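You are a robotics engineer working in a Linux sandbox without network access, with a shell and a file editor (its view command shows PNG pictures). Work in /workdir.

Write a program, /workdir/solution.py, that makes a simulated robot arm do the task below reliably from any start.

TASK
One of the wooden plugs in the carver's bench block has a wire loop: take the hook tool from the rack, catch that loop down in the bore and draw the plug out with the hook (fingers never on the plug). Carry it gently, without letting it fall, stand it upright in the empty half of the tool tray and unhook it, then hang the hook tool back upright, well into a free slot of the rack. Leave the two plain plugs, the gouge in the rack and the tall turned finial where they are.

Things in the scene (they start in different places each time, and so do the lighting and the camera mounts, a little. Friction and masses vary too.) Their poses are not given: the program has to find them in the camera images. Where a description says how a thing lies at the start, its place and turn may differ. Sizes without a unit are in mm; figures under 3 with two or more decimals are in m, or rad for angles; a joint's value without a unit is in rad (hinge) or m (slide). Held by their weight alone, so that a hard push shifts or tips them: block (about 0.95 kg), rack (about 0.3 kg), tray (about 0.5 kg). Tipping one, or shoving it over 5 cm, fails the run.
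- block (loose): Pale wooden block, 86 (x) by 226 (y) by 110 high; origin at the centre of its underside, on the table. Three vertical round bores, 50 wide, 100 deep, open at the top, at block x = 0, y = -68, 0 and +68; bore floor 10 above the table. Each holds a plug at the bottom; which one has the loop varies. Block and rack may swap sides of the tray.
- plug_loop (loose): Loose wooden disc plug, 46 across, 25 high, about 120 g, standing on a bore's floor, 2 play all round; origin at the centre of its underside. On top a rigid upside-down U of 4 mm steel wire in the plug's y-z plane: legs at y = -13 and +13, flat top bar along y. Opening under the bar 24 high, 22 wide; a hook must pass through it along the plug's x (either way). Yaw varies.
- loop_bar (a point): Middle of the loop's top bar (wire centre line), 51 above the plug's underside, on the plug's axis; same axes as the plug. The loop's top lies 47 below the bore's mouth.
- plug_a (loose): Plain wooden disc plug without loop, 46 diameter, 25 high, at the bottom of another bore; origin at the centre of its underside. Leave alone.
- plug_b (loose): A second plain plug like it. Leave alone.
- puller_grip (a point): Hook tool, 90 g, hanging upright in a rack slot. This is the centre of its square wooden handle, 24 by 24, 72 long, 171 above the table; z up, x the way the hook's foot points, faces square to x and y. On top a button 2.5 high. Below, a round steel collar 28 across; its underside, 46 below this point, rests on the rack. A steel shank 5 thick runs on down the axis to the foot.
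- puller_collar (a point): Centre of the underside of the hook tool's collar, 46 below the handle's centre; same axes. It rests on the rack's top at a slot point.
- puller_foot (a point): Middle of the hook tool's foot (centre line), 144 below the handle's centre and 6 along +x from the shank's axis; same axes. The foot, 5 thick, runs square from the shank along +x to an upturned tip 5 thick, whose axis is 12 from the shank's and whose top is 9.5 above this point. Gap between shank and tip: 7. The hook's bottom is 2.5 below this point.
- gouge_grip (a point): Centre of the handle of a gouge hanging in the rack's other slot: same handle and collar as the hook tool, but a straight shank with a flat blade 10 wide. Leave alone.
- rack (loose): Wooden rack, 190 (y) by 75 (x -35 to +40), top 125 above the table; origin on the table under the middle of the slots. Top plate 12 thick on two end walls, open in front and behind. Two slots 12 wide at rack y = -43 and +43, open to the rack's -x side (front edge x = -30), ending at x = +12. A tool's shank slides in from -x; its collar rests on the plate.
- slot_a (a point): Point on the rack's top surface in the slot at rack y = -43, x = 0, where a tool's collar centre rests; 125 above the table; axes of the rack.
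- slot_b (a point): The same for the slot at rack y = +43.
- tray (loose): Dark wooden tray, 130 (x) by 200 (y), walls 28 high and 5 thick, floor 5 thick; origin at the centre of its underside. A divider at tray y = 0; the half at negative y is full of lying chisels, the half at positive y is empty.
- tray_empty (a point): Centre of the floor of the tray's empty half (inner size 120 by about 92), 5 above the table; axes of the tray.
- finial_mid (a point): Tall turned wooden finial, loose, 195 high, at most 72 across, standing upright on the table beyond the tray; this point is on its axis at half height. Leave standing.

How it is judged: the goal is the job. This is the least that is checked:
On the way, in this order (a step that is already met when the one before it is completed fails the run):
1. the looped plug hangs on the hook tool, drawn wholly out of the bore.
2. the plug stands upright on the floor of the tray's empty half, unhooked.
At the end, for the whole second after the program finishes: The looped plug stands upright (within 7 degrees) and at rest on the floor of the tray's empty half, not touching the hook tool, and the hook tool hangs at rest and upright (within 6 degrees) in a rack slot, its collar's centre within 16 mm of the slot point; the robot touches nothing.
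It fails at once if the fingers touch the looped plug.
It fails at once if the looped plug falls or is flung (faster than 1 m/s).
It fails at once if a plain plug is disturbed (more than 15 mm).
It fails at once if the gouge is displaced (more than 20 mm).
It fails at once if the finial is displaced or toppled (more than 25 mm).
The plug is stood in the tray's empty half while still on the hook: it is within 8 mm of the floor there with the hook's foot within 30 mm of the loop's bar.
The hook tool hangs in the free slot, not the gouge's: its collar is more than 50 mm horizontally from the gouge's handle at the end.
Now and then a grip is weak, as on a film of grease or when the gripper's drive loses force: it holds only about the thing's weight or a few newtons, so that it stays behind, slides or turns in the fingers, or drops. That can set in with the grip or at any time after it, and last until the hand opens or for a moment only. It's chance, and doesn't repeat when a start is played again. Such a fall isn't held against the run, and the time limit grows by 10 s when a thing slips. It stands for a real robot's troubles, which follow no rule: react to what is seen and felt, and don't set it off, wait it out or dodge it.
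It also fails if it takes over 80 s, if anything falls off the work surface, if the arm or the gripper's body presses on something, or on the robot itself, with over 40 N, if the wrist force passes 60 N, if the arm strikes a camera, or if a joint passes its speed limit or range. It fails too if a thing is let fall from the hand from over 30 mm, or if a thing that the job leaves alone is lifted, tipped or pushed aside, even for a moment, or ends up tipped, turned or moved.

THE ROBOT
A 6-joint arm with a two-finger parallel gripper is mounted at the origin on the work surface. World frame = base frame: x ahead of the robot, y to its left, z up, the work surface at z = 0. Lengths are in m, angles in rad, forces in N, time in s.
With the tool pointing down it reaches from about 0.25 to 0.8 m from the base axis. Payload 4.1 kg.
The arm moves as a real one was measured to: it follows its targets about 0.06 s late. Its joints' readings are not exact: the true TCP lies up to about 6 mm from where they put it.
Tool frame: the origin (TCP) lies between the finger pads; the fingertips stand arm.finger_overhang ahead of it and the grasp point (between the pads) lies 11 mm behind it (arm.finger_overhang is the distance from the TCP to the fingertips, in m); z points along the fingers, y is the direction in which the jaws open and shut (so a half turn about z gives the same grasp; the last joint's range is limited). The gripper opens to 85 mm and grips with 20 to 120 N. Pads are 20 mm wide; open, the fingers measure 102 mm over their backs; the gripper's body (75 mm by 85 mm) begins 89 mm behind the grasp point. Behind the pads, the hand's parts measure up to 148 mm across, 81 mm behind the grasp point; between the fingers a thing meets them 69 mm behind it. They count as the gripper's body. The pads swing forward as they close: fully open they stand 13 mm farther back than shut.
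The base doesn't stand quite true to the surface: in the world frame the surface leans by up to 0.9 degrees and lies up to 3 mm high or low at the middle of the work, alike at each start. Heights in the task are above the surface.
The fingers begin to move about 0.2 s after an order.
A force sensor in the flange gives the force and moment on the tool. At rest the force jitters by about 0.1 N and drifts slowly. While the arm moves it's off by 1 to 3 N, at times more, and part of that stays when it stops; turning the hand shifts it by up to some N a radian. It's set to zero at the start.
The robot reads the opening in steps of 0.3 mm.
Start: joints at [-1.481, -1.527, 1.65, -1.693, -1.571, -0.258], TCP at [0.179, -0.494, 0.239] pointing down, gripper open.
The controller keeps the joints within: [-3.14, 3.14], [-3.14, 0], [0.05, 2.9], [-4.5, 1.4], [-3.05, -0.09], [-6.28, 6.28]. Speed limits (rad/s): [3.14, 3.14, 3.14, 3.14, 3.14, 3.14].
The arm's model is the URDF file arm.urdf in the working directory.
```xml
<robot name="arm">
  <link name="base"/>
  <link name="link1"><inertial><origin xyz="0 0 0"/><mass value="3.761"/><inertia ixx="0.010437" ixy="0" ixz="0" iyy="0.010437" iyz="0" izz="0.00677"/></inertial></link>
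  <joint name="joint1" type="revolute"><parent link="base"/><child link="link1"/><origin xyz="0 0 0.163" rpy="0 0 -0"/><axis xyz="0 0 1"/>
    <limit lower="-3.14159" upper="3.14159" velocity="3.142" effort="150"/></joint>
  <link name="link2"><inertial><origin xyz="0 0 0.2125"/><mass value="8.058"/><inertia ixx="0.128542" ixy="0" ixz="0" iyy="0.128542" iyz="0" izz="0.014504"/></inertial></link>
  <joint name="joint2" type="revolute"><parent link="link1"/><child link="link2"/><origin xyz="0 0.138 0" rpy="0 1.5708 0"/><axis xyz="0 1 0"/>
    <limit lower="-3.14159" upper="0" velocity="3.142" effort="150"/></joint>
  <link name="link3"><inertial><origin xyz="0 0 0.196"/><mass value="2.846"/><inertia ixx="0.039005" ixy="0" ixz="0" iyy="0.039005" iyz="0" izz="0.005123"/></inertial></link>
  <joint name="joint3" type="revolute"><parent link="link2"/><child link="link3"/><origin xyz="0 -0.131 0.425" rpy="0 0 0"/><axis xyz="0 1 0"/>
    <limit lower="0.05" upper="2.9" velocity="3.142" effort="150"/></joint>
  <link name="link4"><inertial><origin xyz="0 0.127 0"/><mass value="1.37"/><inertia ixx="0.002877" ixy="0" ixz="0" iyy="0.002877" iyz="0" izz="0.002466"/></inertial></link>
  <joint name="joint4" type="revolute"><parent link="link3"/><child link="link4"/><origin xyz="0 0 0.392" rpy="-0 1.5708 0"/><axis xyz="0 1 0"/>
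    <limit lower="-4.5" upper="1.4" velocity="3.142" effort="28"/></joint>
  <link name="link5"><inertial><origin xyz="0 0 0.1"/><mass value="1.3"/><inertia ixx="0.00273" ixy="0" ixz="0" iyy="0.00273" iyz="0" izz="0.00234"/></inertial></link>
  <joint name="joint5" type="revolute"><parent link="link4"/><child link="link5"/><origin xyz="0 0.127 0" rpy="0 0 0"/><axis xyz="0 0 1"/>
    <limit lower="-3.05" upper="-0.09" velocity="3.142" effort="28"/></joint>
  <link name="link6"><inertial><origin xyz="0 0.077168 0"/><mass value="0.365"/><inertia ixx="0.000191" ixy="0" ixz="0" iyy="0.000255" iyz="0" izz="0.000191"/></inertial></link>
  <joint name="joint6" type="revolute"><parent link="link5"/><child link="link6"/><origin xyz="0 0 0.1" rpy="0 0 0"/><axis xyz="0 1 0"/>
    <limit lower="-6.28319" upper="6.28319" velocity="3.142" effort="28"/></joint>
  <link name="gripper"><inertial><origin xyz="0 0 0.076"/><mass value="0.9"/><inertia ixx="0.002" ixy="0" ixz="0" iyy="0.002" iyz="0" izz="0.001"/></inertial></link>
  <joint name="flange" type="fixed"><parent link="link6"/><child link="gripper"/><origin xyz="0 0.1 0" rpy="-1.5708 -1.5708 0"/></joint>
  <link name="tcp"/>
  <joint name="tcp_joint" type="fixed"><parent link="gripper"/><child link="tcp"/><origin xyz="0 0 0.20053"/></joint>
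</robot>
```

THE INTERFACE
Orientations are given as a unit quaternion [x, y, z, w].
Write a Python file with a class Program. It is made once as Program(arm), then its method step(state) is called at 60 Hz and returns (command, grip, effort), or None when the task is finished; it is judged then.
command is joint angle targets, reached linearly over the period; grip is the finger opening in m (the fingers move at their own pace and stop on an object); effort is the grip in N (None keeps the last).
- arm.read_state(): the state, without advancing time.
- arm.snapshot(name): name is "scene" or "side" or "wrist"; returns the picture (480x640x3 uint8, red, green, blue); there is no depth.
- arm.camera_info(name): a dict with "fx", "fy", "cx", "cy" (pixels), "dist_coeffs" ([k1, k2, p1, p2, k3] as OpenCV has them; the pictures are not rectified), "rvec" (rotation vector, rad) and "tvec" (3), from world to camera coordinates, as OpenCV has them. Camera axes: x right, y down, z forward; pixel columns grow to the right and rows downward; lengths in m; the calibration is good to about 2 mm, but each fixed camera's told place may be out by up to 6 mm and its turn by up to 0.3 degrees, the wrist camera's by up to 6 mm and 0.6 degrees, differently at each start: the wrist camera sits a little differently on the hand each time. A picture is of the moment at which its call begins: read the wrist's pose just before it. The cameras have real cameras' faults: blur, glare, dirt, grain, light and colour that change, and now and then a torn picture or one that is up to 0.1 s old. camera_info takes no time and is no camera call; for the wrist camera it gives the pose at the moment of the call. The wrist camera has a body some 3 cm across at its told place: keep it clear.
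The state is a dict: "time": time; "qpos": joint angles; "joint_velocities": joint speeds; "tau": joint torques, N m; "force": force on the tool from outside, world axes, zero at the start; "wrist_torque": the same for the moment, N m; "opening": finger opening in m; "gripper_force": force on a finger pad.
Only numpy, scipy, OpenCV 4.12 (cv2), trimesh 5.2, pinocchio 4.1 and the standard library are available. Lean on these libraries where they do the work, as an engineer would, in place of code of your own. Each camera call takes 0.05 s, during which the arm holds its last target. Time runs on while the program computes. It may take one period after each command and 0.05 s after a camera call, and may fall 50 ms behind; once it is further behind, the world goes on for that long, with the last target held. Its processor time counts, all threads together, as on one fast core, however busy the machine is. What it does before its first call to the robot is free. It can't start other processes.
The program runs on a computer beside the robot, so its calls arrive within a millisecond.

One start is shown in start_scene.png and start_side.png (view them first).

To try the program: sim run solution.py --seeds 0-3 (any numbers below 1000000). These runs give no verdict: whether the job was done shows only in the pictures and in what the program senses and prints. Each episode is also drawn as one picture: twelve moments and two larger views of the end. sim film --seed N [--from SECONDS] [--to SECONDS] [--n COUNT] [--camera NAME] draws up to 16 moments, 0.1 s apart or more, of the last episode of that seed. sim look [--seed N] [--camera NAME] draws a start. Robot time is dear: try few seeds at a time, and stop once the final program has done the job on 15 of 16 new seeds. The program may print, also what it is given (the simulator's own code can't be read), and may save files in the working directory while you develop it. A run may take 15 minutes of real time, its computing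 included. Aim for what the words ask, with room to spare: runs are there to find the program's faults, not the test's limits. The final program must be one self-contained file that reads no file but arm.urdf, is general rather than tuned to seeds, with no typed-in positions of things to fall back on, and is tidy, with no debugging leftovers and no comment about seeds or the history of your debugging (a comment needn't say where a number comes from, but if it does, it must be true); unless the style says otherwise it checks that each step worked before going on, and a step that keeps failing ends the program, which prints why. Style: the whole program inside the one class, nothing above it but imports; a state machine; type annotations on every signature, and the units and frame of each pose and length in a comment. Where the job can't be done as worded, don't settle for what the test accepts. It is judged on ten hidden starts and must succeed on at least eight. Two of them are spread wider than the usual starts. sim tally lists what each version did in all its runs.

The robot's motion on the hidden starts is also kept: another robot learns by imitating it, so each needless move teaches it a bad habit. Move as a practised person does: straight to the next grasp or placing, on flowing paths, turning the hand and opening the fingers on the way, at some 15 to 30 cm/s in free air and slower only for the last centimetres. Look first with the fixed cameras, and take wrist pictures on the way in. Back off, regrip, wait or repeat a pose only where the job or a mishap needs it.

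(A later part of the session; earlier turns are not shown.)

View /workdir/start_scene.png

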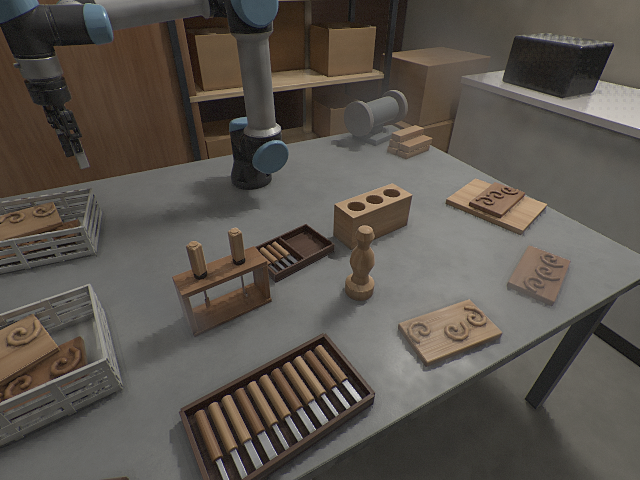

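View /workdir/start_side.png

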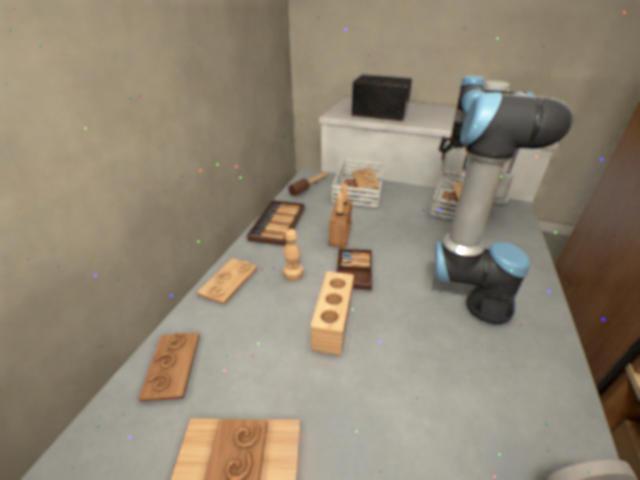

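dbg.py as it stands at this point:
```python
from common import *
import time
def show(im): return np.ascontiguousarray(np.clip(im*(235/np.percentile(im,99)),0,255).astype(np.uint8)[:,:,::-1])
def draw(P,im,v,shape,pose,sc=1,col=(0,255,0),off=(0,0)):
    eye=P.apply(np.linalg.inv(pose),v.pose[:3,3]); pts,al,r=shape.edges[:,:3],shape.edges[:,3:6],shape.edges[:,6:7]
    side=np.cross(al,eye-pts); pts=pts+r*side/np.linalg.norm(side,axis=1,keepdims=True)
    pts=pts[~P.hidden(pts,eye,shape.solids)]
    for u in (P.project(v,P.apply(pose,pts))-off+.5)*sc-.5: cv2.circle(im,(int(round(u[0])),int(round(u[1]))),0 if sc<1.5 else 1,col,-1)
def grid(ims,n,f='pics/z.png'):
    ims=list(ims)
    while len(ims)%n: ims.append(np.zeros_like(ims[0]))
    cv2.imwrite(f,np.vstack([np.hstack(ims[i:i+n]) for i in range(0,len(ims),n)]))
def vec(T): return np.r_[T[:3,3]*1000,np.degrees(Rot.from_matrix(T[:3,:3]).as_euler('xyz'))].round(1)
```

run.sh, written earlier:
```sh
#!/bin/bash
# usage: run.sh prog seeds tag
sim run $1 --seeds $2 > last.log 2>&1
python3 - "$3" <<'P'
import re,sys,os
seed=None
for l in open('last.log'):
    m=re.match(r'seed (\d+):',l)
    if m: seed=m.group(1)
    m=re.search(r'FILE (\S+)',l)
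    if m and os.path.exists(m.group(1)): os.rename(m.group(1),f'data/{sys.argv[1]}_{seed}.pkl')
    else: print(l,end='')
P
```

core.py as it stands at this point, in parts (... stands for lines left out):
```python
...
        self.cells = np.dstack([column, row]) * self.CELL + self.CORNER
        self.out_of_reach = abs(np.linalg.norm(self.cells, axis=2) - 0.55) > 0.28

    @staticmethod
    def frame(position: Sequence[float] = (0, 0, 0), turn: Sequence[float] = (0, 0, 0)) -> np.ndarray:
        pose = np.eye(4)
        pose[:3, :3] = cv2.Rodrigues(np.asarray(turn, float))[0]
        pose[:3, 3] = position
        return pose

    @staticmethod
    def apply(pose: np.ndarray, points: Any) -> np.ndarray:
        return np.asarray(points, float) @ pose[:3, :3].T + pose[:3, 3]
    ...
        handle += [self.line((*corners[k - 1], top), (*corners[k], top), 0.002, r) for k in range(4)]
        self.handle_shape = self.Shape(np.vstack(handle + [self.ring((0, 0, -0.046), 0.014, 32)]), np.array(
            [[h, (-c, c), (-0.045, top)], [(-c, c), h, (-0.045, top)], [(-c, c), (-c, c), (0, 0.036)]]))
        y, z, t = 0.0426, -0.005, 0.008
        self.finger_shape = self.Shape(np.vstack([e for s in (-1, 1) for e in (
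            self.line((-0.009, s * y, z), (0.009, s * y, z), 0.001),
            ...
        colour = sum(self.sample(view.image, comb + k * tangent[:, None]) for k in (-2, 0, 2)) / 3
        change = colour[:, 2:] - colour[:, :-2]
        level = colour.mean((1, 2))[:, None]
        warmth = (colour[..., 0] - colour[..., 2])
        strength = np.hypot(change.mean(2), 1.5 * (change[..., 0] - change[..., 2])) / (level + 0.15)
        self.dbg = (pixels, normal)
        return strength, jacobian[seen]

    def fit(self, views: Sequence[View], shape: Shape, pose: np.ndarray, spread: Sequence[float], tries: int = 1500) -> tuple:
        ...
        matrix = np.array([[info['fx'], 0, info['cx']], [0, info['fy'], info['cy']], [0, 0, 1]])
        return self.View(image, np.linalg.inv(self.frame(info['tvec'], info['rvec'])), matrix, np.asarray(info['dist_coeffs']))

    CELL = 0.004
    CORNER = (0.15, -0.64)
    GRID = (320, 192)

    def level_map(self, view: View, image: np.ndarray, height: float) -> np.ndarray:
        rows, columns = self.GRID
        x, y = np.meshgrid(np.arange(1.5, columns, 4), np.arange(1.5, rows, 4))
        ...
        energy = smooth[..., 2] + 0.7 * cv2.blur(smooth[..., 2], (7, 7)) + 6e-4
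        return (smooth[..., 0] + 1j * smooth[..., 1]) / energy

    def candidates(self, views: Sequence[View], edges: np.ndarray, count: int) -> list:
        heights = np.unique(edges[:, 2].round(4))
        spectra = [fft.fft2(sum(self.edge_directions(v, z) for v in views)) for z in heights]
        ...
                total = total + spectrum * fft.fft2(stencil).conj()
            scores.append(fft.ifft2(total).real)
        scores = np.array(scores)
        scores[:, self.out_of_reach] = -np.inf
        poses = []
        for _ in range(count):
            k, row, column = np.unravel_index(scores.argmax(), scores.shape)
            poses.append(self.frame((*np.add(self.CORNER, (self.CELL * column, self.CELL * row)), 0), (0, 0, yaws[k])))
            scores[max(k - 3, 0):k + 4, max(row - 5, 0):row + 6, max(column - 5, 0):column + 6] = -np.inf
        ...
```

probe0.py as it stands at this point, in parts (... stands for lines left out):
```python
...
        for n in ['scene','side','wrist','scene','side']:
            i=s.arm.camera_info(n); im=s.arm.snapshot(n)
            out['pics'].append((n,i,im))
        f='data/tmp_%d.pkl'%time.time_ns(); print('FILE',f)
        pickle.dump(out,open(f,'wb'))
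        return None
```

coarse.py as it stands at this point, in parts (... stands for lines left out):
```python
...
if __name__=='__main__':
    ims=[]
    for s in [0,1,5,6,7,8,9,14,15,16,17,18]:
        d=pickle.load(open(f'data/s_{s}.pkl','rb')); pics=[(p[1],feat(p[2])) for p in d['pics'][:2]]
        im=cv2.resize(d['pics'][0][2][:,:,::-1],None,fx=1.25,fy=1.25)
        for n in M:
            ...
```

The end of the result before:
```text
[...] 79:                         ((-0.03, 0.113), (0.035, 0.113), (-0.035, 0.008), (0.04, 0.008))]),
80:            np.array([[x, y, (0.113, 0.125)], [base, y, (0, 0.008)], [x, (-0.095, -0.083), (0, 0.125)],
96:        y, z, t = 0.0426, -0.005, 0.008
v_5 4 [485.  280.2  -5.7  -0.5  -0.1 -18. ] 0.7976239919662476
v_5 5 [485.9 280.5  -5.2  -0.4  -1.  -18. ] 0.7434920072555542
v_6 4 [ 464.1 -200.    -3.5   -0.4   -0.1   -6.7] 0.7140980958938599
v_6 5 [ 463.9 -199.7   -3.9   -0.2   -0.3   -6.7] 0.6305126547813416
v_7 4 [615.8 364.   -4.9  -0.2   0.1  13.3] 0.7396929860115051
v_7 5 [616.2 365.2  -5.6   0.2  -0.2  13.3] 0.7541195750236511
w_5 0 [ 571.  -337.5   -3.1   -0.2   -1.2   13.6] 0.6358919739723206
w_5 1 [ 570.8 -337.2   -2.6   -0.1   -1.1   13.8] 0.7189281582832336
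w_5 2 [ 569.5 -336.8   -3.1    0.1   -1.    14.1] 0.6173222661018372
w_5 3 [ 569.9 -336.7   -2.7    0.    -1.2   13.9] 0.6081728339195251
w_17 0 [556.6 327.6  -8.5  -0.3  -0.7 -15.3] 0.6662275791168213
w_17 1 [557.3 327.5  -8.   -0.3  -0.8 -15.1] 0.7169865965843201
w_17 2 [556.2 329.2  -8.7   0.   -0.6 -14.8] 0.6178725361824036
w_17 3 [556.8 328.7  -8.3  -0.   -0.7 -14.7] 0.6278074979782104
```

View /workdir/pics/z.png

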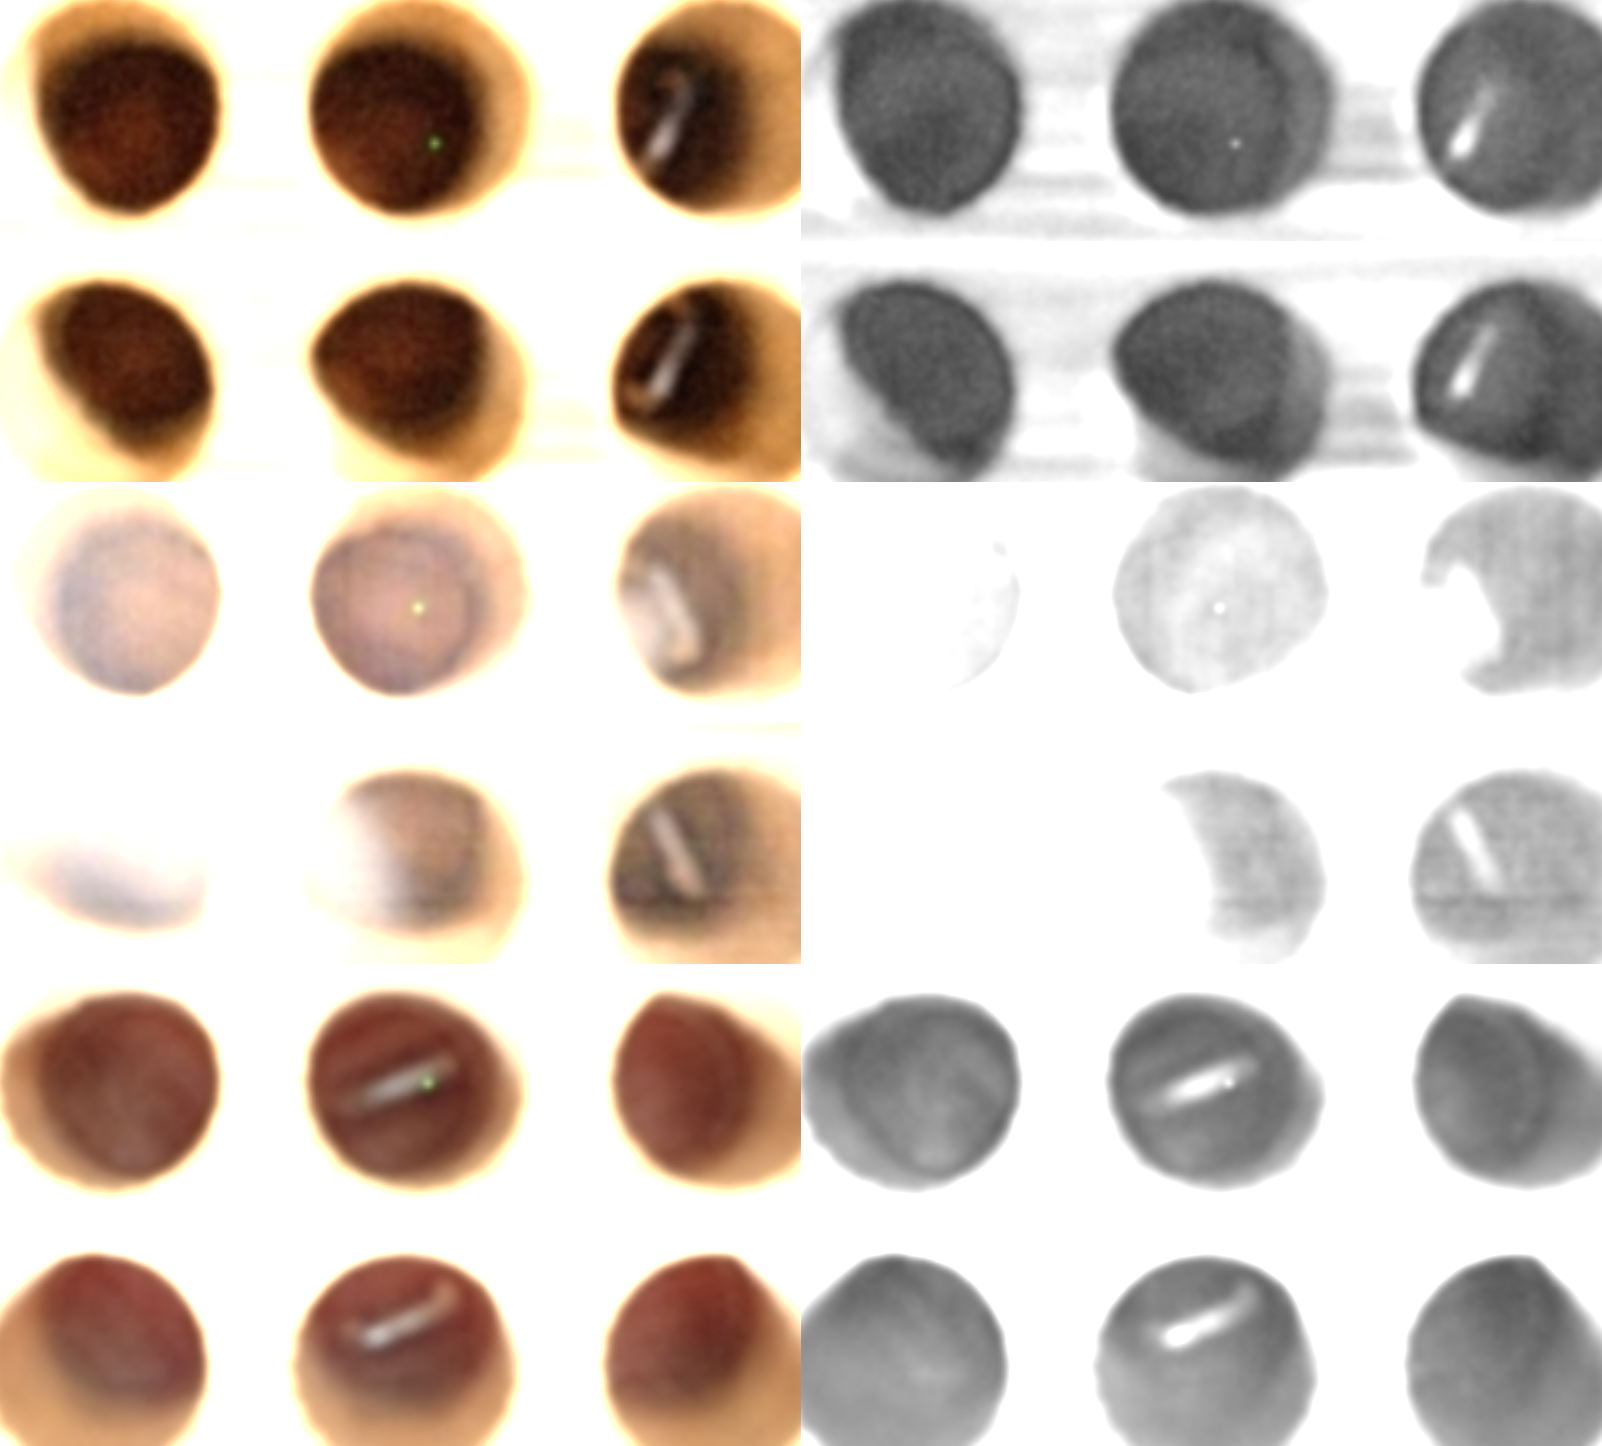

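```bash
cd /workdir; cat > solution.py <<'E'
from dataclasses import dataclass
from itertools import product
from typing import Any, Callable, Generator, Optional, Sequence

import cv2
import numpy as np
import pinocchio as pin
from scipy import fft
from scipy.ndimage import maximum_filter1d


class Program:
    """Draws the looped plug with the hook tool, stands it in the tray and hangs the tool back."""

    Action = Generator[None, None, Any]

    PERIOD = 1 / 60
    SLOTS = (-0.043, 0.043)
    BORES = (-0.068, 0.0, 0.068)
    HANDLE_HEIGHT = 0.171
    GRIP_DEPTH = 0.018
    FOOT_DROP = 0.144
    BAR_HEIGHT = 0.051
    OPEN, SHUT, EFFORT = 0.085, 0.0, 70.0
    CELL = 0.004
    CORNER = (0.15, -0.64)
    GRID = (320, 192)

    class Failure(Exception):
        pass

    @dataclass
    class View:
        image: np.ndarray
        pose: np.ndarray
        matrix: np.ndarray
        distortion: np.ndarray
        hand: Optional[np.ndarray] = None
        clear: Optional[np.ndarray] = None

    @dataclass
    class Shape:
        edges: np.ndarray
        solids: np.ndarray

    @dataclass
    class Stroke:
        change: np.ndarray
        start: float
        cruise: float
        ramp: float

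    def __init__(self, arm: Any) -> None:
        self.model = pin.buildModelFromUrdf("arm.urdf")
        self.data = self.model.createData()
        self.tcp = self.model.getFrameId("tcp")
        self.random = np.random.default_rng(0)
        self.build_shapes()
        row, column = np.indices(self.GRID)
        self.cells = np.dstack([column, row]) * self.CELL + self.CORNER
        self.arm = arm
        self.clock = 0.0
        self.strokes = []
        self.goal = None
        self.grip = self.OPEN
        self.mount = np.eye(4)
        self.tries = {}
        self.states = {name: getattr(self, name) for name in (
            "survey", "choose_tool", "grasp", "unrack", "find_loop", "catch", "draw", "place", "unhook", "hang")}
        self.machine = self.run()

    def step(self, state: dict) -> Optional[tuple]:
        self.sensed = state
        try:
            next(self.machine)
        except StopIteration:
            return None
        self.clock += self.PERIOD
        if self.goal is not None:
            self.joints = self.solve(self.hand_pose(self.target()), self.joints, 2)
        return self.joints, self.grip, self.EFFORT

    def run(self) -> Action:
        self.joints = np.array(self.sensed["qpos"])
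        name = "survey"
        try:
            while name != "done":
                self.tries[name] = self.tries.get(name, 0) + 1
                if self.tries[name] > 4:
                    raise self.Failure("it keeps failing")
                self.note(name)
                name = yield from self.states[name]()
        except self.Failure as reason:
            print(f"Stopped in state '{name}': {reason}")

    def note(self, *a) -> None:
        pass

    # States

    def survey(self) -> Action:
        wrist = self.look()
        fingers, quality = self.fit([self.bare(wrist)], self.finger_shape, wrist.hand, [0.004] * 3 + [0.006] * 3, 8000)
        self.note('fingers', np.linalg.inv(wrist.hand) @ fingers, quality)
        if quality < 0.35:
            yield
            return "survey"
        self.mount = np.linalg.inv(fingers) @ wrist.hand @ self.mount
        self.scene = self.look_fixed("scene", 3)
        views = [self.scene, self.look_fixed("side", 1)]
        reachable = abs(np.linalg.norm(self.cells, axis=2) - 0.57) < 0.28
        self.block, block_quality = self.locate(views, self.block_plan, self.block_shape, reachable)
        self.rack, rack_quality = self.locate(views, self.rack_plan, self.full_rack_shape, reachable)
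        middle = (self.block[:2, 3] + self.rack[:2, 3]) / 2
        free = (self.gap(self.block, (0.043, 0.113), self.cells) > 0.02) & (self.gap(self.rack, (0.04, 0.095), self.cells) > 0.02)
        between = free & (np.linalg.norm(self.cells - middle, axis=2) < 0.25)
        self.tray, tray_quality = self.locate(views, self.tray_plan, self.tray_shape, between)
        self.note('survey', self.block, block_quality, self.rack, rack_quality, self.tray, tray_quality)
        if min(block_quality, rack_quality, tray_quality) < 0.35:
            yield
            return "survey"
        self.tray = self.orient_tray(views)
        self.finial = self.locate_finial(views, free & (np.linalg.norm(self.cells - self.tray[:2, 3], axis=2) < 0.4))
        self.note('tray', self.tray, 'finial', self.finial)
        return "choose_tool"

    def choose_tool(self) -> Action:
        joints, pose = self.viewpoint()
        yield from self.swing(joints, pose)
        yield from self.pause(0.05)
        view = self.look()
        self.rack, quality = self.fit([view], self.rack_shape, self.rack, (0.007, 0.007, 0.005, 0.006, 0.006, 0.03), 3000)
        self.note('rack', self.rack, quality)
        if quality < 0.35:
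            return "choose_tool"
        tools = [self.fit_hanging(view, y) for y in self.SLOTS]
        blades = [self.blade_evidence(view, tool) for tool, _ in tools]
        self.note('blades', blades, [np.linalg.inv(self.rack) @ t[0] for t in tools], [t[1] for t in tools])
        choice = int(np.argmin(blades))
        self.slot, self.hanging = self.SLOTS[choice], tools[choice][0]
        return "grasp"

    def grasp(self) -> Action:
        self.grip = self.OPEN
        above = self.grasp_point() + (0, 0, 0.075, 0)
        self.travel(above, [(0.055, 0.0)])
        yield from self.until_near(0.004)
        view = self.look()
        self.rack, quality = self.fit([view], self.rack_shape, self.rack, (0.003, 0.003, 0.003, 0.003, 0.003, 0.01), 500)
        self.hanging, handle_quality = self.fit_hanging(view, self.slot)
        self.note('rack', self.rack, quality, np.linalg.inv(self.rack) @ self.hanging, handle_quality)
        if handle_quality < 0.25:
            return "grasp"
        point = self.grasp_point()
        self.move([point[0], point[1], self.goal[2], point[3]], 0.1, 0.25)
        self.shift((0, 0, point[2] - self.goal[2]), 0.15, 0.35)
        self.grip = 0.045
        yield from self.until_left(0.25)
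        self.grip = self.SHUT
        yield from self.until_left(0)
        yield from self.until_gripped()
        self.note('grip', self.sensed['opening'], self.sensed['gripper_force'])
        if abs(self.sensed["opening"] - 0.024) > 0.004:
            raise self.Failure("the handle is not between the fingers")
        self.tool = np.linalg.inv(self.hand_pose(self.goal)) @ self.hanging
        self.tool = self.frame((self.tool[0, 3], 0, -self.GRIP_DEPTH)) @ np.array(
            [[0, -1, 0, 0], [-1, 0, 0, 0], [0, 0, -1, 0], [0, 0, 0, 1.0]])
        self.racked = self.goal[:4].copy()
        return "unrack"

    def unrack(self) -> Action:
        self.shift((0, 0, 0.012), 0.06, 0.2)
        yield from self.until_left(0.05)
        view = self.look()
        self.measure_tool(view)
        self.shift(-0.058 * self.rack[:3, 0] + (0, 0, 0.03), 0.15, 0.3)
        yield from self.until_left(0.25)
        return "find_loop"

    def find_loop(self) -> Action:
        lens = self.hand_pose(self.goal)[:3, 0] * 0.071
        leading = lens[:2] @ (self.block[:2, 3] - self.goal[:2]) > 0
        point = self.apply(self.block, (0, 0, 0.11 + 0.025 + self.FOOT_DROP - self.GRIP_DEPTH)) - lens * (0.9 if leading else 0.55)
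        self.travel([*point, self.goal[3]], self.bodies(False))
        yield from self.until_near(0.004)
        view = self.look()
        self.block, quality = self.fit([view], self.block_shape, self.block, (0.007, 0.007, 0.005, 0.005, 0.005, 0.03), 3000)
        self.measure_tool(view)
        loops = [self.find_bar(view, y) for y in self.BORES]
        self.note('block', self.block, quality, [l[1] for l in loops])
        choice = int(np.argmax([strength for _, strength in loops]))
        self.bore, self.loop = self.BORES[choice], loops[choice][0]
        return "catch"

    def catch(self) -> Action:
        self.move(self.hook_at(self.entry(), 0.062), 0.2, 0.35)
        yield from self.until_left(-0.08)
        view = self.look()
        self.block, quality = self.fit([view], self.block_shape, self.block, (0.002, 0.002, 0.002, 0.003, 0.003, 0.01), 300)
        self.measure_tool(view)
        self.loop, strength = self.find_bar(view, self.bore)
        self.note('block', self.block, quality, np.linalg.inv(self.block) @ self.loop, strength)
        entry = self.entry()
        self.move(self.hook_at(entry, 0.062), 0.05, 0.15)
        self.move(self.hook_at(entry, -0.0175), 0.09, 0.3)
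        yield from self.until_left(0.1)
        self.move(self.hook_at(self.facing(self.loop) @ self.frame((-0.0053, 0, 0)), -0.0175), 0.04, 0.2)
        yield from self.until_left(0.03)
        return "draw"

    def draw(self) -> Action:
        self.shift(0.018 * self.block[:3, 2], 0.04, 0.2)
        yield from self.until_left(0.15)
        centred = self.facing(self.loop)
        centred[:3, 3] = self.apply(self.block, (0, self.bore, 0.061))
        self.move(self.hook_at(centred @ self.frame((-0.006, 0, 0)), 0.112), 0.12, 0.4)
        yield from self.until_left(0.1)
        view = self.look()
        self.measure_tool(view)
        return "place"

    def place(self) -> Action:
        spot = self.spot()
        self.travel(self.hook_at(spot, 0.04), self.bodies(True), 0.22, 0.6)
        yield from self.until_near(0.01)
        view = self.look()
        self.tray, quality = self.fit([view], self.tray_shape, self.tray, (0.007, 0.007, 0.003, 0.003, 0.003, 0.03), 3000)
        self.note('tray', self.tray, quality)
        self.measure_tool(view)
        self.move(self.hook_at(self.spot(), 0.003), 0.1, 0.4)
        yield from self.until_left(0.3)
        self.move(self.hook_at(self.spot(), -0.0175), 0.04, 0.25)
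        yield from self.until_left(0.05)
        return "unhook"

    def unhook(self) -> Action:
        back = -(self.hand_pose(self.goal) @ self.tool)[:3, 0]
        self.shift(0.022 * back, 0.06, 0.2)
        yield from self.until_left(0.1)
        self.shift((0, 0, 0.04), 0.12, 0.25)
        yield from self.until_left(0.1)
        self.look()
        return "hang"

    def hang(self) -> Action:
        def before(x: float, z: float) -> np.ndarray:
            tool = self.rack @ self.frame((x, self.slot, self.HANDLE_HEIGHT + z))
            hand = self.hand_pose([0, 0, 0, self.racked[3], 0, 0])
            collar = self.apply(hand @ self.tool, (0, 0, -0.046))
            return np.r_[self.apply(tool, (0, 0, -0.046)) - collar, self.racked[3]]
        self.travel(before(-0.06, 0.045), self.bodies(False))
        yield from self.until_near(0.003)
        view = self.look()
        self.measure_tool(view)
        rack, quality = self.fit([view], self.rack_shape, self.rack, (0.002, 0.002, 0.002, 0.002, 0.002, 0.01), 300)
        self.note('rack', rack, quality)
        self.move(before(0, 0.007), 0.1, 0.3)
        yield from self.until_left(0.2)
        self.move(before(0, 0.0005), 0.03, 0.15)
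        yield from self.until_left(0.1)
        self.grip = 0.06
        yield from self.pause(0.45)
        self.shift((0, 0, 0.085), 0.2, 0.3)
        yield from self.until_left(-0.05)
        self.look()
        return "done"

    # Goals

    def grasp_point(self) -> np.ndarray:
        turn = self.yaw(self.hanging) - self.yaw(self.rack)
        yaw = self.yaw(self.rack) + self.wrap(turn, np.pi / 2) - np.pi / 2
        return np.r_[self.apply(self.hanging, (0, 0, -self.GRIP_DEPTH)), self.goal[3] + self.wrap(yaw - self.goal[3])]

    def facing(self, loop: np.ndarray) -> np.ndarray:
        foot = (self.hand_pose(self.goal) @ self.tool)[:3, 0]
        return loop if foot @ loop[:3, 0] > 0 else loop @ self.frame(turn=(0, 0, np.pi))

    def entry(self) -> np.ndarray:
        loop = self.facing(self.loop)
        centre = self.apply(np.linalg.inv(loop) @ self.block, (0, self.bore, 0.085))
        return loop @ self.frame(((centre[0] - 0.0225 - 0.0165) / 2, centre[1], 0))

    def spot(self) -> np.ndarray:
        yaw = self.yaw(self.hand_pose(self.goal) @ self.tool)
        return self.frame(self.apply(self.tray, (0, 0.049, 0.005 + self.BAR_HEIGHT)), (0, 0, yaw)) @ self.frame((-0.003, 0, 0))

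    def hook_at(self, place: np.ndarray, height: float) -> np.ndarray:
        yaw = self.goal[3] + self.wrap(self.yaw(place) - self.yaw(self.hand_pose(self.goal) @ self.tool))
        heel = self.apply(self.hand_pose([0, 0, 0, yaw, 0, 0]) @ self.tool, (0, 0, -self.FOOT_DROP))
        return np.r_[self.apply(place, (0, 0, height)) - heel, yaw]

    def viewpoint(self) -> tuple:
        blades = self.apply(self.rack, (0, 0, 0.045))
        sight = np.array([-0.14, 0.0, 1.0]) / np.hypot(0.14, 1)
        options = []
        for slant, bearing, twist in product(np.radians([48, 43, 38]), np.radians([0, -15, 15, -30, 30]), np.radians([0, 25, 50])):
            heading = self.yaw(self.rack) + bearing
            ray = np.array([np.sin(slant) * np.cos(heading), np.sin(slant) * np.sin(heading), -np.cos(slant)])
            yaw = heading - np.pi / 2 - twist
            upright = self.hand_pose([0, 0, 0, yaw, 0, 0])[:3, :3]
            axis = np.cross(upright @ sight, ray)
            tilt = pin.exp3(axis / np.linalg.norm(axis) * np.arccos(upright @ sight @ ray)) @ upright
            pose = np.eye(4)
            pose[:3, :3], pose[:3, 3] = tilt, blades - 0.36 * ray - tilt @ (0.071, -0.011, -0.181)
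            pose[2, 3] = max(pose[2, 3], 0.16)
            options.append((-3 * slant + 0.7 * abs(bearing) + 0.3 * twist, pose))
        for _, pose in sorted(options, key=lambda option: option[0]):
            wrist = self.apply(pose, (0, 0, -0.3))
            if np.hypot(*wrist[:2]) < 0.21:
                continue
            base = np.arctan2(wrist[1], wrist[0]) - np.arcsin(0.134 / np.hypot(*wrist[:2]))
            joints = self.solve(pose, np.array([base, -1.7, 2.1, -2.3, -np.pi / 2, base - self.yaw(pose)]), 25)
            joints[5] = self.joints[5] + self.wrap(joints[5] - self.joints[5])
            inside = (joints > self.model.lowerPositionLimit + 0.3).all() and (joints < self.model.upperPositionLimit - 0.3).all()
            if not inside or not np.allclose(self.forward(joints), pose, atol=1e-4):
                continue
            path = np.array([self.forward(q)[:3, 3] for q in np.linspace(self.joints, joints, 25)])
            if (path[:, 2] >= self.floor(path[:, :2], [(0.05, 0.02)])).all():
                return joints, pose
        raise self.Failure("the arm cannot look under the rack's plate")

    # Motion

    def forward(self, joints: np.ndarray) -> np.ndarray:
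        pin.framesForwardKinematics(self.model, self.data, np.asarray(joints, float))
        return self.data.oMf[self.tcp].homogeneous.copy()

    def solve(self, pose: np.ndarray, joints: np.ndarray, rounds: int) -> np.ndarray:
        for _ in range(rounds):
            now = self.forward(joints)
            error = np.r_[pose[:3, 3] - now[:3, 3], pin.log3(pose[:3, :3] @ now[:3, :3].T)]
            jacobian = pin.computeFrameJacobian(self.model, self.data, joints, self.tcp, pin.LOCAL_WORLD_ALIGNED)
            change = np.linalg.solve(jacobian.T @ jacobian + 1e-6 * np.eye(6), jacobian.T @ error)
            joints = joints + change / max(1.0, abs(change).max() / 0.3)
        return joints

    def hand_pose(self, point: Sequence[float]) -> np.ndarray:
        return self.frame(point[:3], (point[4], point[5], 0)) @ self.frame(turn=(0, 0, point[3])) @ np.diag([1.0, -1, -1, 1])

    @staticmethod
    def progress(stroke: Stroke, time: Any) -> Any:
        def swept(t: Any) -> Any:
            u = np.clip(t / stroke.ramp, 0, 1)
            return stroke.ramp * (u ** 3 - u ** 4 / 2) + np.maximum(t - stroke.ramp, 0)
        return (swept(time - stroke.start) - swept(time - stroke.start - stroke.cruise)) / stroke.cruise

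    def target(self) -> np.ndarray:
        self.strokes = [s for s in self.strokes if s.start + s.cruise + s.ramp > self.clock]
        return self.goal - sum((s.change * (1 - self.progress(s, self.clock)) for s in self.strokes), np.zeros(6))

    def stroke(self, change: Sequence[float], speed: float, ramp: float) -> Stroke:
        change = np.r_[change, np.zeros(6 - len(change))]
        cruise = max(np.linalg.norm(change[:3]) / speed, np.linalg.norm(change[3:]) / 1.6, 0.02)
        return self.Stroke(change, self.clock, cruise, ramp)

    def begin(self, stroke: Stroke) -> None:
        self.strokes.append(stroke)
        self.goal = self.goal + stroke.change

    def shift(self, change: Sequence[float], speed: float, ramp: float) -> None:
        self.begin(self.stroke(change, speed, ramp))

    def move(self, point: Sequence[float], speed: float, ramp: float) -> None:
        self.shift(np.r_[point, 0, 0] - self.goal, speed, ramp)

    def swing(self, joints: np.ndarray, pose: np.ndarray) -> Action:
        start = self.joints
        path = np.array([self.forward(q)[:3, 3] for q in np.linspace(start, joints, 21)])
        longest = 20 * np.linalg.norm(np.diff(path, axis=0), axis=1).max()
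        stroke = self.Stroke(joints - start, self.clock, max(longest / 0.32, abs(joints - start).max() / 1.6, 0.02), 0.5)
        self.goal = None
        while self.clock < stroke.start + stroke.cruise + stroke.ramp:
            self.joints = start + stroke.change * self.progress(stroke, self.clock + self.PERIOD)
            yield
        axis = np.cross((0, 0, -1), pose[:3, 2])
        tilt = axis / (np.linalg.norm(axis) + 1e-9) * np.arccos(-pose[2, 2])
        self.goal = np.r_[pose[:3, 3], self.yaw(self.frame(turn=-tilt) @ pose), tilt[:2]]

    def bodies(self, loaded: bool) -> list:
        foot = self.apply(self.tool, (0, 0, -self.FOOT_DROP))[2]
        return [(0.035, 0.01), (0.06, -0.03), (0.032, foot + 0.047) if loaded else (0.016, foot + 0.003)]

    def gap(self, pose: np.ndarray, half: Sequence[float], points: np.ndarray) -> np.ndarray:
        local = (points - pose[:2, 3]) @ pose[:2, :2]
        return np.linalg.norm(np.maximum(abs(local) - half, 0), axis=-1)

    def floor(self, points: np.ndarray, bodies: list) -> np.ndarray:
        things = [(self.block, (0.043, 0.113), 0.11), (self.tray, (0.065, 0.1), 0.028), (self.rack, (0.035, 0.095), 0.125),
                  (self.rack, (0.012, 0.055), 0.21), (self.finial, (0.04, 0.04), 0.205)]
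        lowest = np.zeros(len(points))
        for (pose, half, top), (radius, drop) in product(things, bodies):
            near = self.gap(pose, half, points) < radius + 0.008
            lowest[near] = np.maximum(lowest[near], pose[2, 3] + top + drop + 0.012)
        return lowest

    def travel(self, point: Sequence[float], bodies: list, speed: float = 0.28, ramp: float = 0.45) -> None:
        start, change = self.goal, np.r_[point, 0, 0] - self.goal
        line = start[:2] + np.linspace(0, 1, 101)[:, None] * change[:2]
        lowest = self.floor(line, bodies)
        top = max(start[2], point[2], lowest.max() + 0.006)
        up = self.stroke((0, 0, top - start[2]), 0.8 * speed, ramp)
        across = self.stroke(change * (1, 1, 0, 1, 1, 1), speed, ramp)
        down = self.stroke((0, 0, point[2] - top), 0.8 * speed, ramp)
        times = self.clock + np.arange(0, up.cruise + across.cruise + down.cruise + 3 * ramp, 0.03)
        pending = sum((s.change[2] * (1 - self.progress(s, times)) for s in self.strokes), np.zeros(len(times)))

        def clears(strokes: list) -> bool:
            height = start[2] - pending + sum(s.change[2] * self.progress(s, times) for s in strokes)
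            share = self.progress(across, times)
            return bool((height >= lowest[np.round(100 * share).astype(int)])[(share > 0.005) & (share < 0.995)].all())

        while not clears([up]) and across.start < up.start + up.cruise + ramp:
            across.start += 0.04
        down.start = max(self.clock, across.start + across.cruise - down.cruise)
        while not clears([up, down]) and down.start < across.start + across.cruise + ramp:
            down.start += 0.04
        for stroke in (up, across, down):
            if abs(stroke.change).max() > 1e-5:
                self.begin(stroke)

    def pause(self, seconds: float) -> Action:
        for _ in range(round(seconds / self.PERIOD)):
            yield

    def until_left(self, seconds: float) -> Action:
        end = max((s.start + s.cruise + s.ramp for s in self.strokes), default=self.clock)
        yield from self.pause(end - seconds - self.clock)

    def until_near(self, distance: float) -> Action:
        while np.linalg.norm((self.target() - self.goal) * (1, 1, 1, 0.15, 0.15, 0.15)) > distance:
            yield

    def until_gripped(self) -> Action:
        openings = []
        while len(openings) < 90 and not (len(openings) > 6 and np.ptp(openings[-6:]) < 5e-4 and openings[-1] < 0.036):
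            openings.append(self.sensed["opening"])
            yield

    # Geometry

    @staticmethod
    def yaw(pose: np.ndarray) -> float:
        return float(np.arctan2(pose[1, 0], pose[0, 0]))

    @staticmethod
    def wrap(angle: float, period: float = 2 * np.pi) -> float:
        return (angle + period / 2) % period - period / 2

#CORE

    def look_fixed(self, name: str, count: int) -> View:
        return self.make_view(self.arm.camera_info(name), np.mean([self.arm.snapshot(name) for _ in range(count)], 0))

    def look(self) -> View:
        state = self.arm.read_state()
        view = self.make_view(self.arm.camera_info("wrist"), self.arm.snapshot("wrist"))
        view.hand = self.forward(state["qpos"])
        view.pose = view.hand @ self.mount @ np.linalg.inv(view.hand) @ view.pose
        view.clear = np.ones((480, 640), np.uint8)
        half = state["opening"] / 2
        tip = 0.008 - 0.013 * (half / 0.0425) ** 2
        for side in (-1, 1):
            for x, y, z in ((0.011, (half - 0.001, half + 0.01), (tip + 0.002, -0.07)),
                            (0.013, (half + 0.004, half + 0.024), (tip - 0.036, -0.07)),
                            (0.02, (half + 0.002, 0.074), (tip - 0.06, -0.1)), (0.02, (0, 0.04), (-0.078, -0.1))):
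                corners = self.project(view, self.apply(view.hand, list(product((-x, x), np.multiply(side, y), z))))
                cv2.fillConvexPoly(view.clear, cv2.convexHull(corners.astype(np.int32)), 0)
        return view

    def bare(self, view: View) -> View:
        return self.View(view.image, view.pose, view.matrix, view.distortion, view.hand)

    def locate(self, views: Sequence[View], plan: np.ndarray, shape: Shape, allowed: np.ndarray) -> tuple:
        fits = [self.fit(views, shape, pose, (0.008, 0.008, 0.002, 0, 0, 0.06), 300) for pose in self.candidates(views, plan, allowed)]
        return max(fits, key=lambda fit: fit[1])

    def orient_tray(self, views: Sequence[View]) -> np.ndarray:
        x, y = np.meshgrid(np.linspace(-0.045, 0.045, 20), np.linspace(0.015, 0.085, 20))
        options = [self.tray, self.tray @ self.frame(turn=(0, 0, np.pi))]
        filled = []
        for pose in options:
            points = self.apply(pose, np.dstack([x, y, np.full_like(x, 0.018)]))
            colours = [self.sample(view.image, self.project(view, points)) for view in views]
            filled.append(np.min([c[..., 0] - c[..., 2] for c in colours], 0).mean())
        self.note('halves', filled)
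        return options[int(np.argmin(filled))]

    def locate_finial(self, views: Sequence[View], allowed: np.ndarray) -> np.ndarray:
        woods = []
        for view in views:
            warmth = (view.image[..., 0] - view.image[..., 2]) / (view.image.sum(2) + 0.1)
            woods.append(np.clip(warmth - np.median(self.level_map(view, warmth, 0)[::4, ::4]), 0, 0.1))
        solid = [np.min([self.level_map(v, w, z) for v, w in zip(views, woods)], 0) for z in (0.02, 0.06, 0.1, 0.14, 0.18)]
        score = cv2.GaussianBlur(np.mean(solid, 0) + np.min(solid, 0), (0, 0), 2.5) - cv2.GaussianBlur(solid[-1], (0, 0), 10)
        return self.frame((*self.cells[np.unravel_index((score * allowed).argmax(), self.GRID)], 0))

    def fit_hanging(self, view: View, slot: float) -> tuple:
        fits = [self.fit([view], self.handle_shape, self.rack @ self.frame((0, slot, self.HANDLE_HEIGHT), (0, 0, yaw)),
                         (0.003, 0.002, 0.001, 0.004, 0.004, 0.12), 200) for yaw in np.radians([-36, -18, 0, 18, 36])]
        return max(fits, key=lambda fit: fit[1])

    def blade_evidence(self, view: View, tool: np.ndarray) -> float:
        x, y, _ = self.apply(np.linalg.inv(self.rack), tool[:3, 3])
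        across, z = np.meshgrid(np.arange(-24, 25) * 0.0005, np.linspace(0.034, 0.054, 11))
        strip = self.sample(view.image, self.project(view, self.apply(self.rack, np.dstack([np.full_like(z, x), y + across, z]))))
        slope = np.gradient(np.log(strip + 0.1), axis=1)
        def paired(half: int) -> np.ndarray:
            return -(slope[:, 20 - half:29 - half] * slope[:, 20 + half:29 + half]).sum(2).mean(0)
        wide, narrow = np.maximum(paired(9), paired(11)).max(), paired(5).max()
        return float((wide - narrow) / (abs(wide) + abs(narrow) + 1e-4))

    def measure_tool(self, view: View) -> float:
        pose, quality = self.fit([view], self.held_shape, view.hand @ self.tool, (0.0007, 0.003, 0.003, 0.02, 0.006, 0.005), 600)
        self.tool = np.linalg.inv(view.hand) @ pose
        self.note('tool', self.tool, self.apply(self.tool, (0, 0, -self.FOOT_DROP)) * 1000, quality)
        return quality

    def find_bar(self, view: View, bore: float) -> tuple:
        centre = self.block @ self.frame((0, bore, 0.01 + self.BAR_HEIGHT))
        yaws = np.radians(np.arange(0, 180, 4))
        across, along = np.meshgrid(np.arange(-17, 18) * 0.0005, np.linspace(-0.011, 0.011, 12))
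        places = (across + 1j * along) * np.exp(1j * yaws)[:, None, None]
        points = self.apply(centre, np.stack([places.real, places.imag, np.zeros(places.shape)], -1))
        colour = self.sample(view.image, self.project(view, points.reshape(-1, 35, 3))).reshape(len(yaws), 12, 35, 3)
        steel = colour[..., 2] - 0.3 * colour[..., 0]
        ridge = np.minimum(steel[..., 9:-9] - steel[..., :-18], steel[..., 9:-9] - steel[..., 18:])
        score = (np.sign(ridge) * np.sqrt(abs(ridge))).mean(1)
        k, _ = np.unravel_index(score.argmax(), score.shape)
        weight = np.maximum(score - 0.75 * score.max(), 0) + 1e-12
        yaw = np.angle((weight.sum(1) * np.exp(2j * yaws)).sum()) / 2
        offset = (weight[k] @ across[0, 9:-9]) / weight[k].sum() * np.sign(np.cos(yaw - yaws[k]))
        return centre @ self.frame(turn=(0, 0, yaw)) @ self.frame((offset, 0, 0)), float(score.max())
E
python3 - <<'E'
c=open('core.py').read(); c=c[c.index("    @staticmethod\n    def frame"):]
c=c.replace("""    CELL = 0.004
    CORNER = (0.15, -0.64)
    GRID = (320, 192)

""","").replace("edges: np.ndarray, count: int) -> list","edges: np.ndarray, allowed: np.ndarray) -> list").replace("scores[:, self.out_of_reach]","scores[:, ~allowed]").replace("for _ in range(count):\n            k, row","for _ in range(5):\n            k, row")
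c=c.replace("        self.dbg = (pixels, normal)\n","").replace("        warmth = (colour[..., 0] - colour[..., 2])\n","")
c=c.replace("        y, z, t = 0.0426","""        shank = [self.line((0, 0, -0.085), (0, 0, -0.143), 0.003, 0.0025)]
        foot = [self.line((0, 0, -0.144), (0.013, 0, -0.144), 0.0015, 0.0025)]
        self.held_shape = self.Shape(np.vstack([self.handle_shape.edges] + shank + foot), self.handle_shape.solids)
        self.block_plan = self.block_shape.edges[self.block_shape.edges[:, 2] > 0.109]
        self.rack_plan = np.vstack([self.outline((-0.03, 0.035), (-0.095, 0.095), 0.125, 0.004), self.outline(base, (-0.095, 0.095), 0.003, 0.004)]
                                   + [self.outline(h, np.add(h, s), 0.207, 0.002) for s in self.SLOTS])
        self.tray_plan = np.vstack([self.outline(x, y, 0.028, 0.004), self.line((-0.06, 0, 0.028), (0.06, 0, 0.028), 0.004)])
        y, z, t = 0.0426""")
s=open('solution.py').read().replace("#CORE\n",c); open('solution.py','w').write(s)
E
cat > wrap.txt <<'E'


import pickle as _pk, time as _tm
from scipy.spatial.transform import Rotation as _Rot
_Base=Program
class _Arm:
    def __init__(s,arm,out): s.a=arm; s.out=out
    def __getattr__(s,n): return getattr(s.a,n)
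    def snapshot(s,n):
        st=s.a.read_state(); i=s.a.camera_info(n); im=s.a.snapshot(n)
        s.out['pics'].append((n,i,im,st,s.p.snapstate())); return im
def _f(a):
    if isinstance(a,np.ndarray) and a.shape==(4,4): return str(np.r_[a[:3,3]*1000,np.degrees(_Rot.from_matrix(a[:3,:3]).as_euler('xyz'))].round(1).tolist())
    if isinstance(a,(list,tuple)): return '('+' '.join(_f(x) for x in a)+')'
    if isinstance(a,np.ndarray): return str(a.round(2).tolist())
    if isinstance(a,(float,np.floating)): return '%.3f'%a
    return str(a)
class Program(_Base):
    def __init__(s,arm):
        s.out={'pics':[],'log':[],'notes':[]}; a=_Arm(arm,s.out); a.p=s; s.cur=''
        _Base.__init__(s,a)
    def snapstate(s):
        d={k:np.copy(getattr(s,k)) for k in ('mount','rack','block','tray','tool','hanging','loop','slot','bore','finial','plug') if getattr(s,k,None) is not None}; d['state']=s.cur; return d
    def note(s,*a):
        if len(a)==1: s.cur=a[0]
        l='%.2f '%s.sensed['time']+' '.join(_f(x) for x in a); s.out['notes'].append(l); print(l)
    def step(s,st):
        try: r=_Base.step(s,st)
        except Exception:
            import traceback; print(traceback.format_exc()); r=None
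        if r is None or st['time']>78:
            s.out['end']=s.snapstate()
            f='data/tmp_%d.pkl'%_tm.time_ns(); print('FILE',f); _pk.dump(s.out,open(f,'wb')); return None
        s.out['log'].append((st,np.copy(r[0]),r[1],s.cur))
        return r
E
cat > dev.sh <<'E'
#!/bin/bash
cat solution.py wrap.txt > dev.py; ./run.sh dev.py $1 ${2:-r}
E
chmod +x dev.sh
cat > a.py <<'E'
from dbg import *
exec(open('solution.py').read()+open('wrap.txt').read())
class Fake:
    def __init__(s,d): s.d=d
    def read_state(s): return s.d['state']
    def camera_info(s,n): return [p for p in s.d['pics'] if p[0]==n][0][1]
    def snapshot(s,n): return [p for p in s.d['pics'] if p[0]==n][0][2]
ims=[]
for s in [0,1,5,6,7,8,9,14,15,16,17,18]:
    d=pickle.load(open(f'data/s_{s}.pkl','rb')); P=Program(Fake(d)); print('seed',s); t=time.time(); P.step(d['state']); print(time.time()-t)
    P.joints=d['state']['qpos']; j,pose=P.viewpoint(); print(j,vec(pose))
    im=cv2.resize(show(d['pics'][0][2]),None,fx=1.25,fy=1.25); v=P.scene
    for p in [P.apply(P.finial,(0,0,0)),P.apply(P.finial,(0,0,.195)),P.apply(P.tray,(0,.05,.005))]: cv2.circle(im,tuple((P.project(v,p)*1.25).astype(int)),3,(0,0,255),-1)
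    ims.append(im[150:460,130:620])
grid(ims,4)
E
python3 a.py | grep -v "survey\|fingers\|choose"
```

View /workdir/pics/z.png

```text
seed 0
0.00 halves (0.229 0.270)
0.00 tray [439.5, 104.3, 0.5, 0.0, 0.0, 12.0] finial [646.0, 0.0, 0.0, 0.0, 0.0, 0.0]
FILE data/tmp_1799218715733100338.pkl
0.7930347919464111
Traceback (most recent call last):
  File "/workdir/a.py", line 11, in <module>
    P.joints=d['state']['qpos']; j,pose=P.viewpoint(); print(j,vec(pose))
                                        ~~~~~~~~~~~^^
  File "<string>", line 321, in viewpoint
Program.Failure: the arm cannot look under the rack's plate
```

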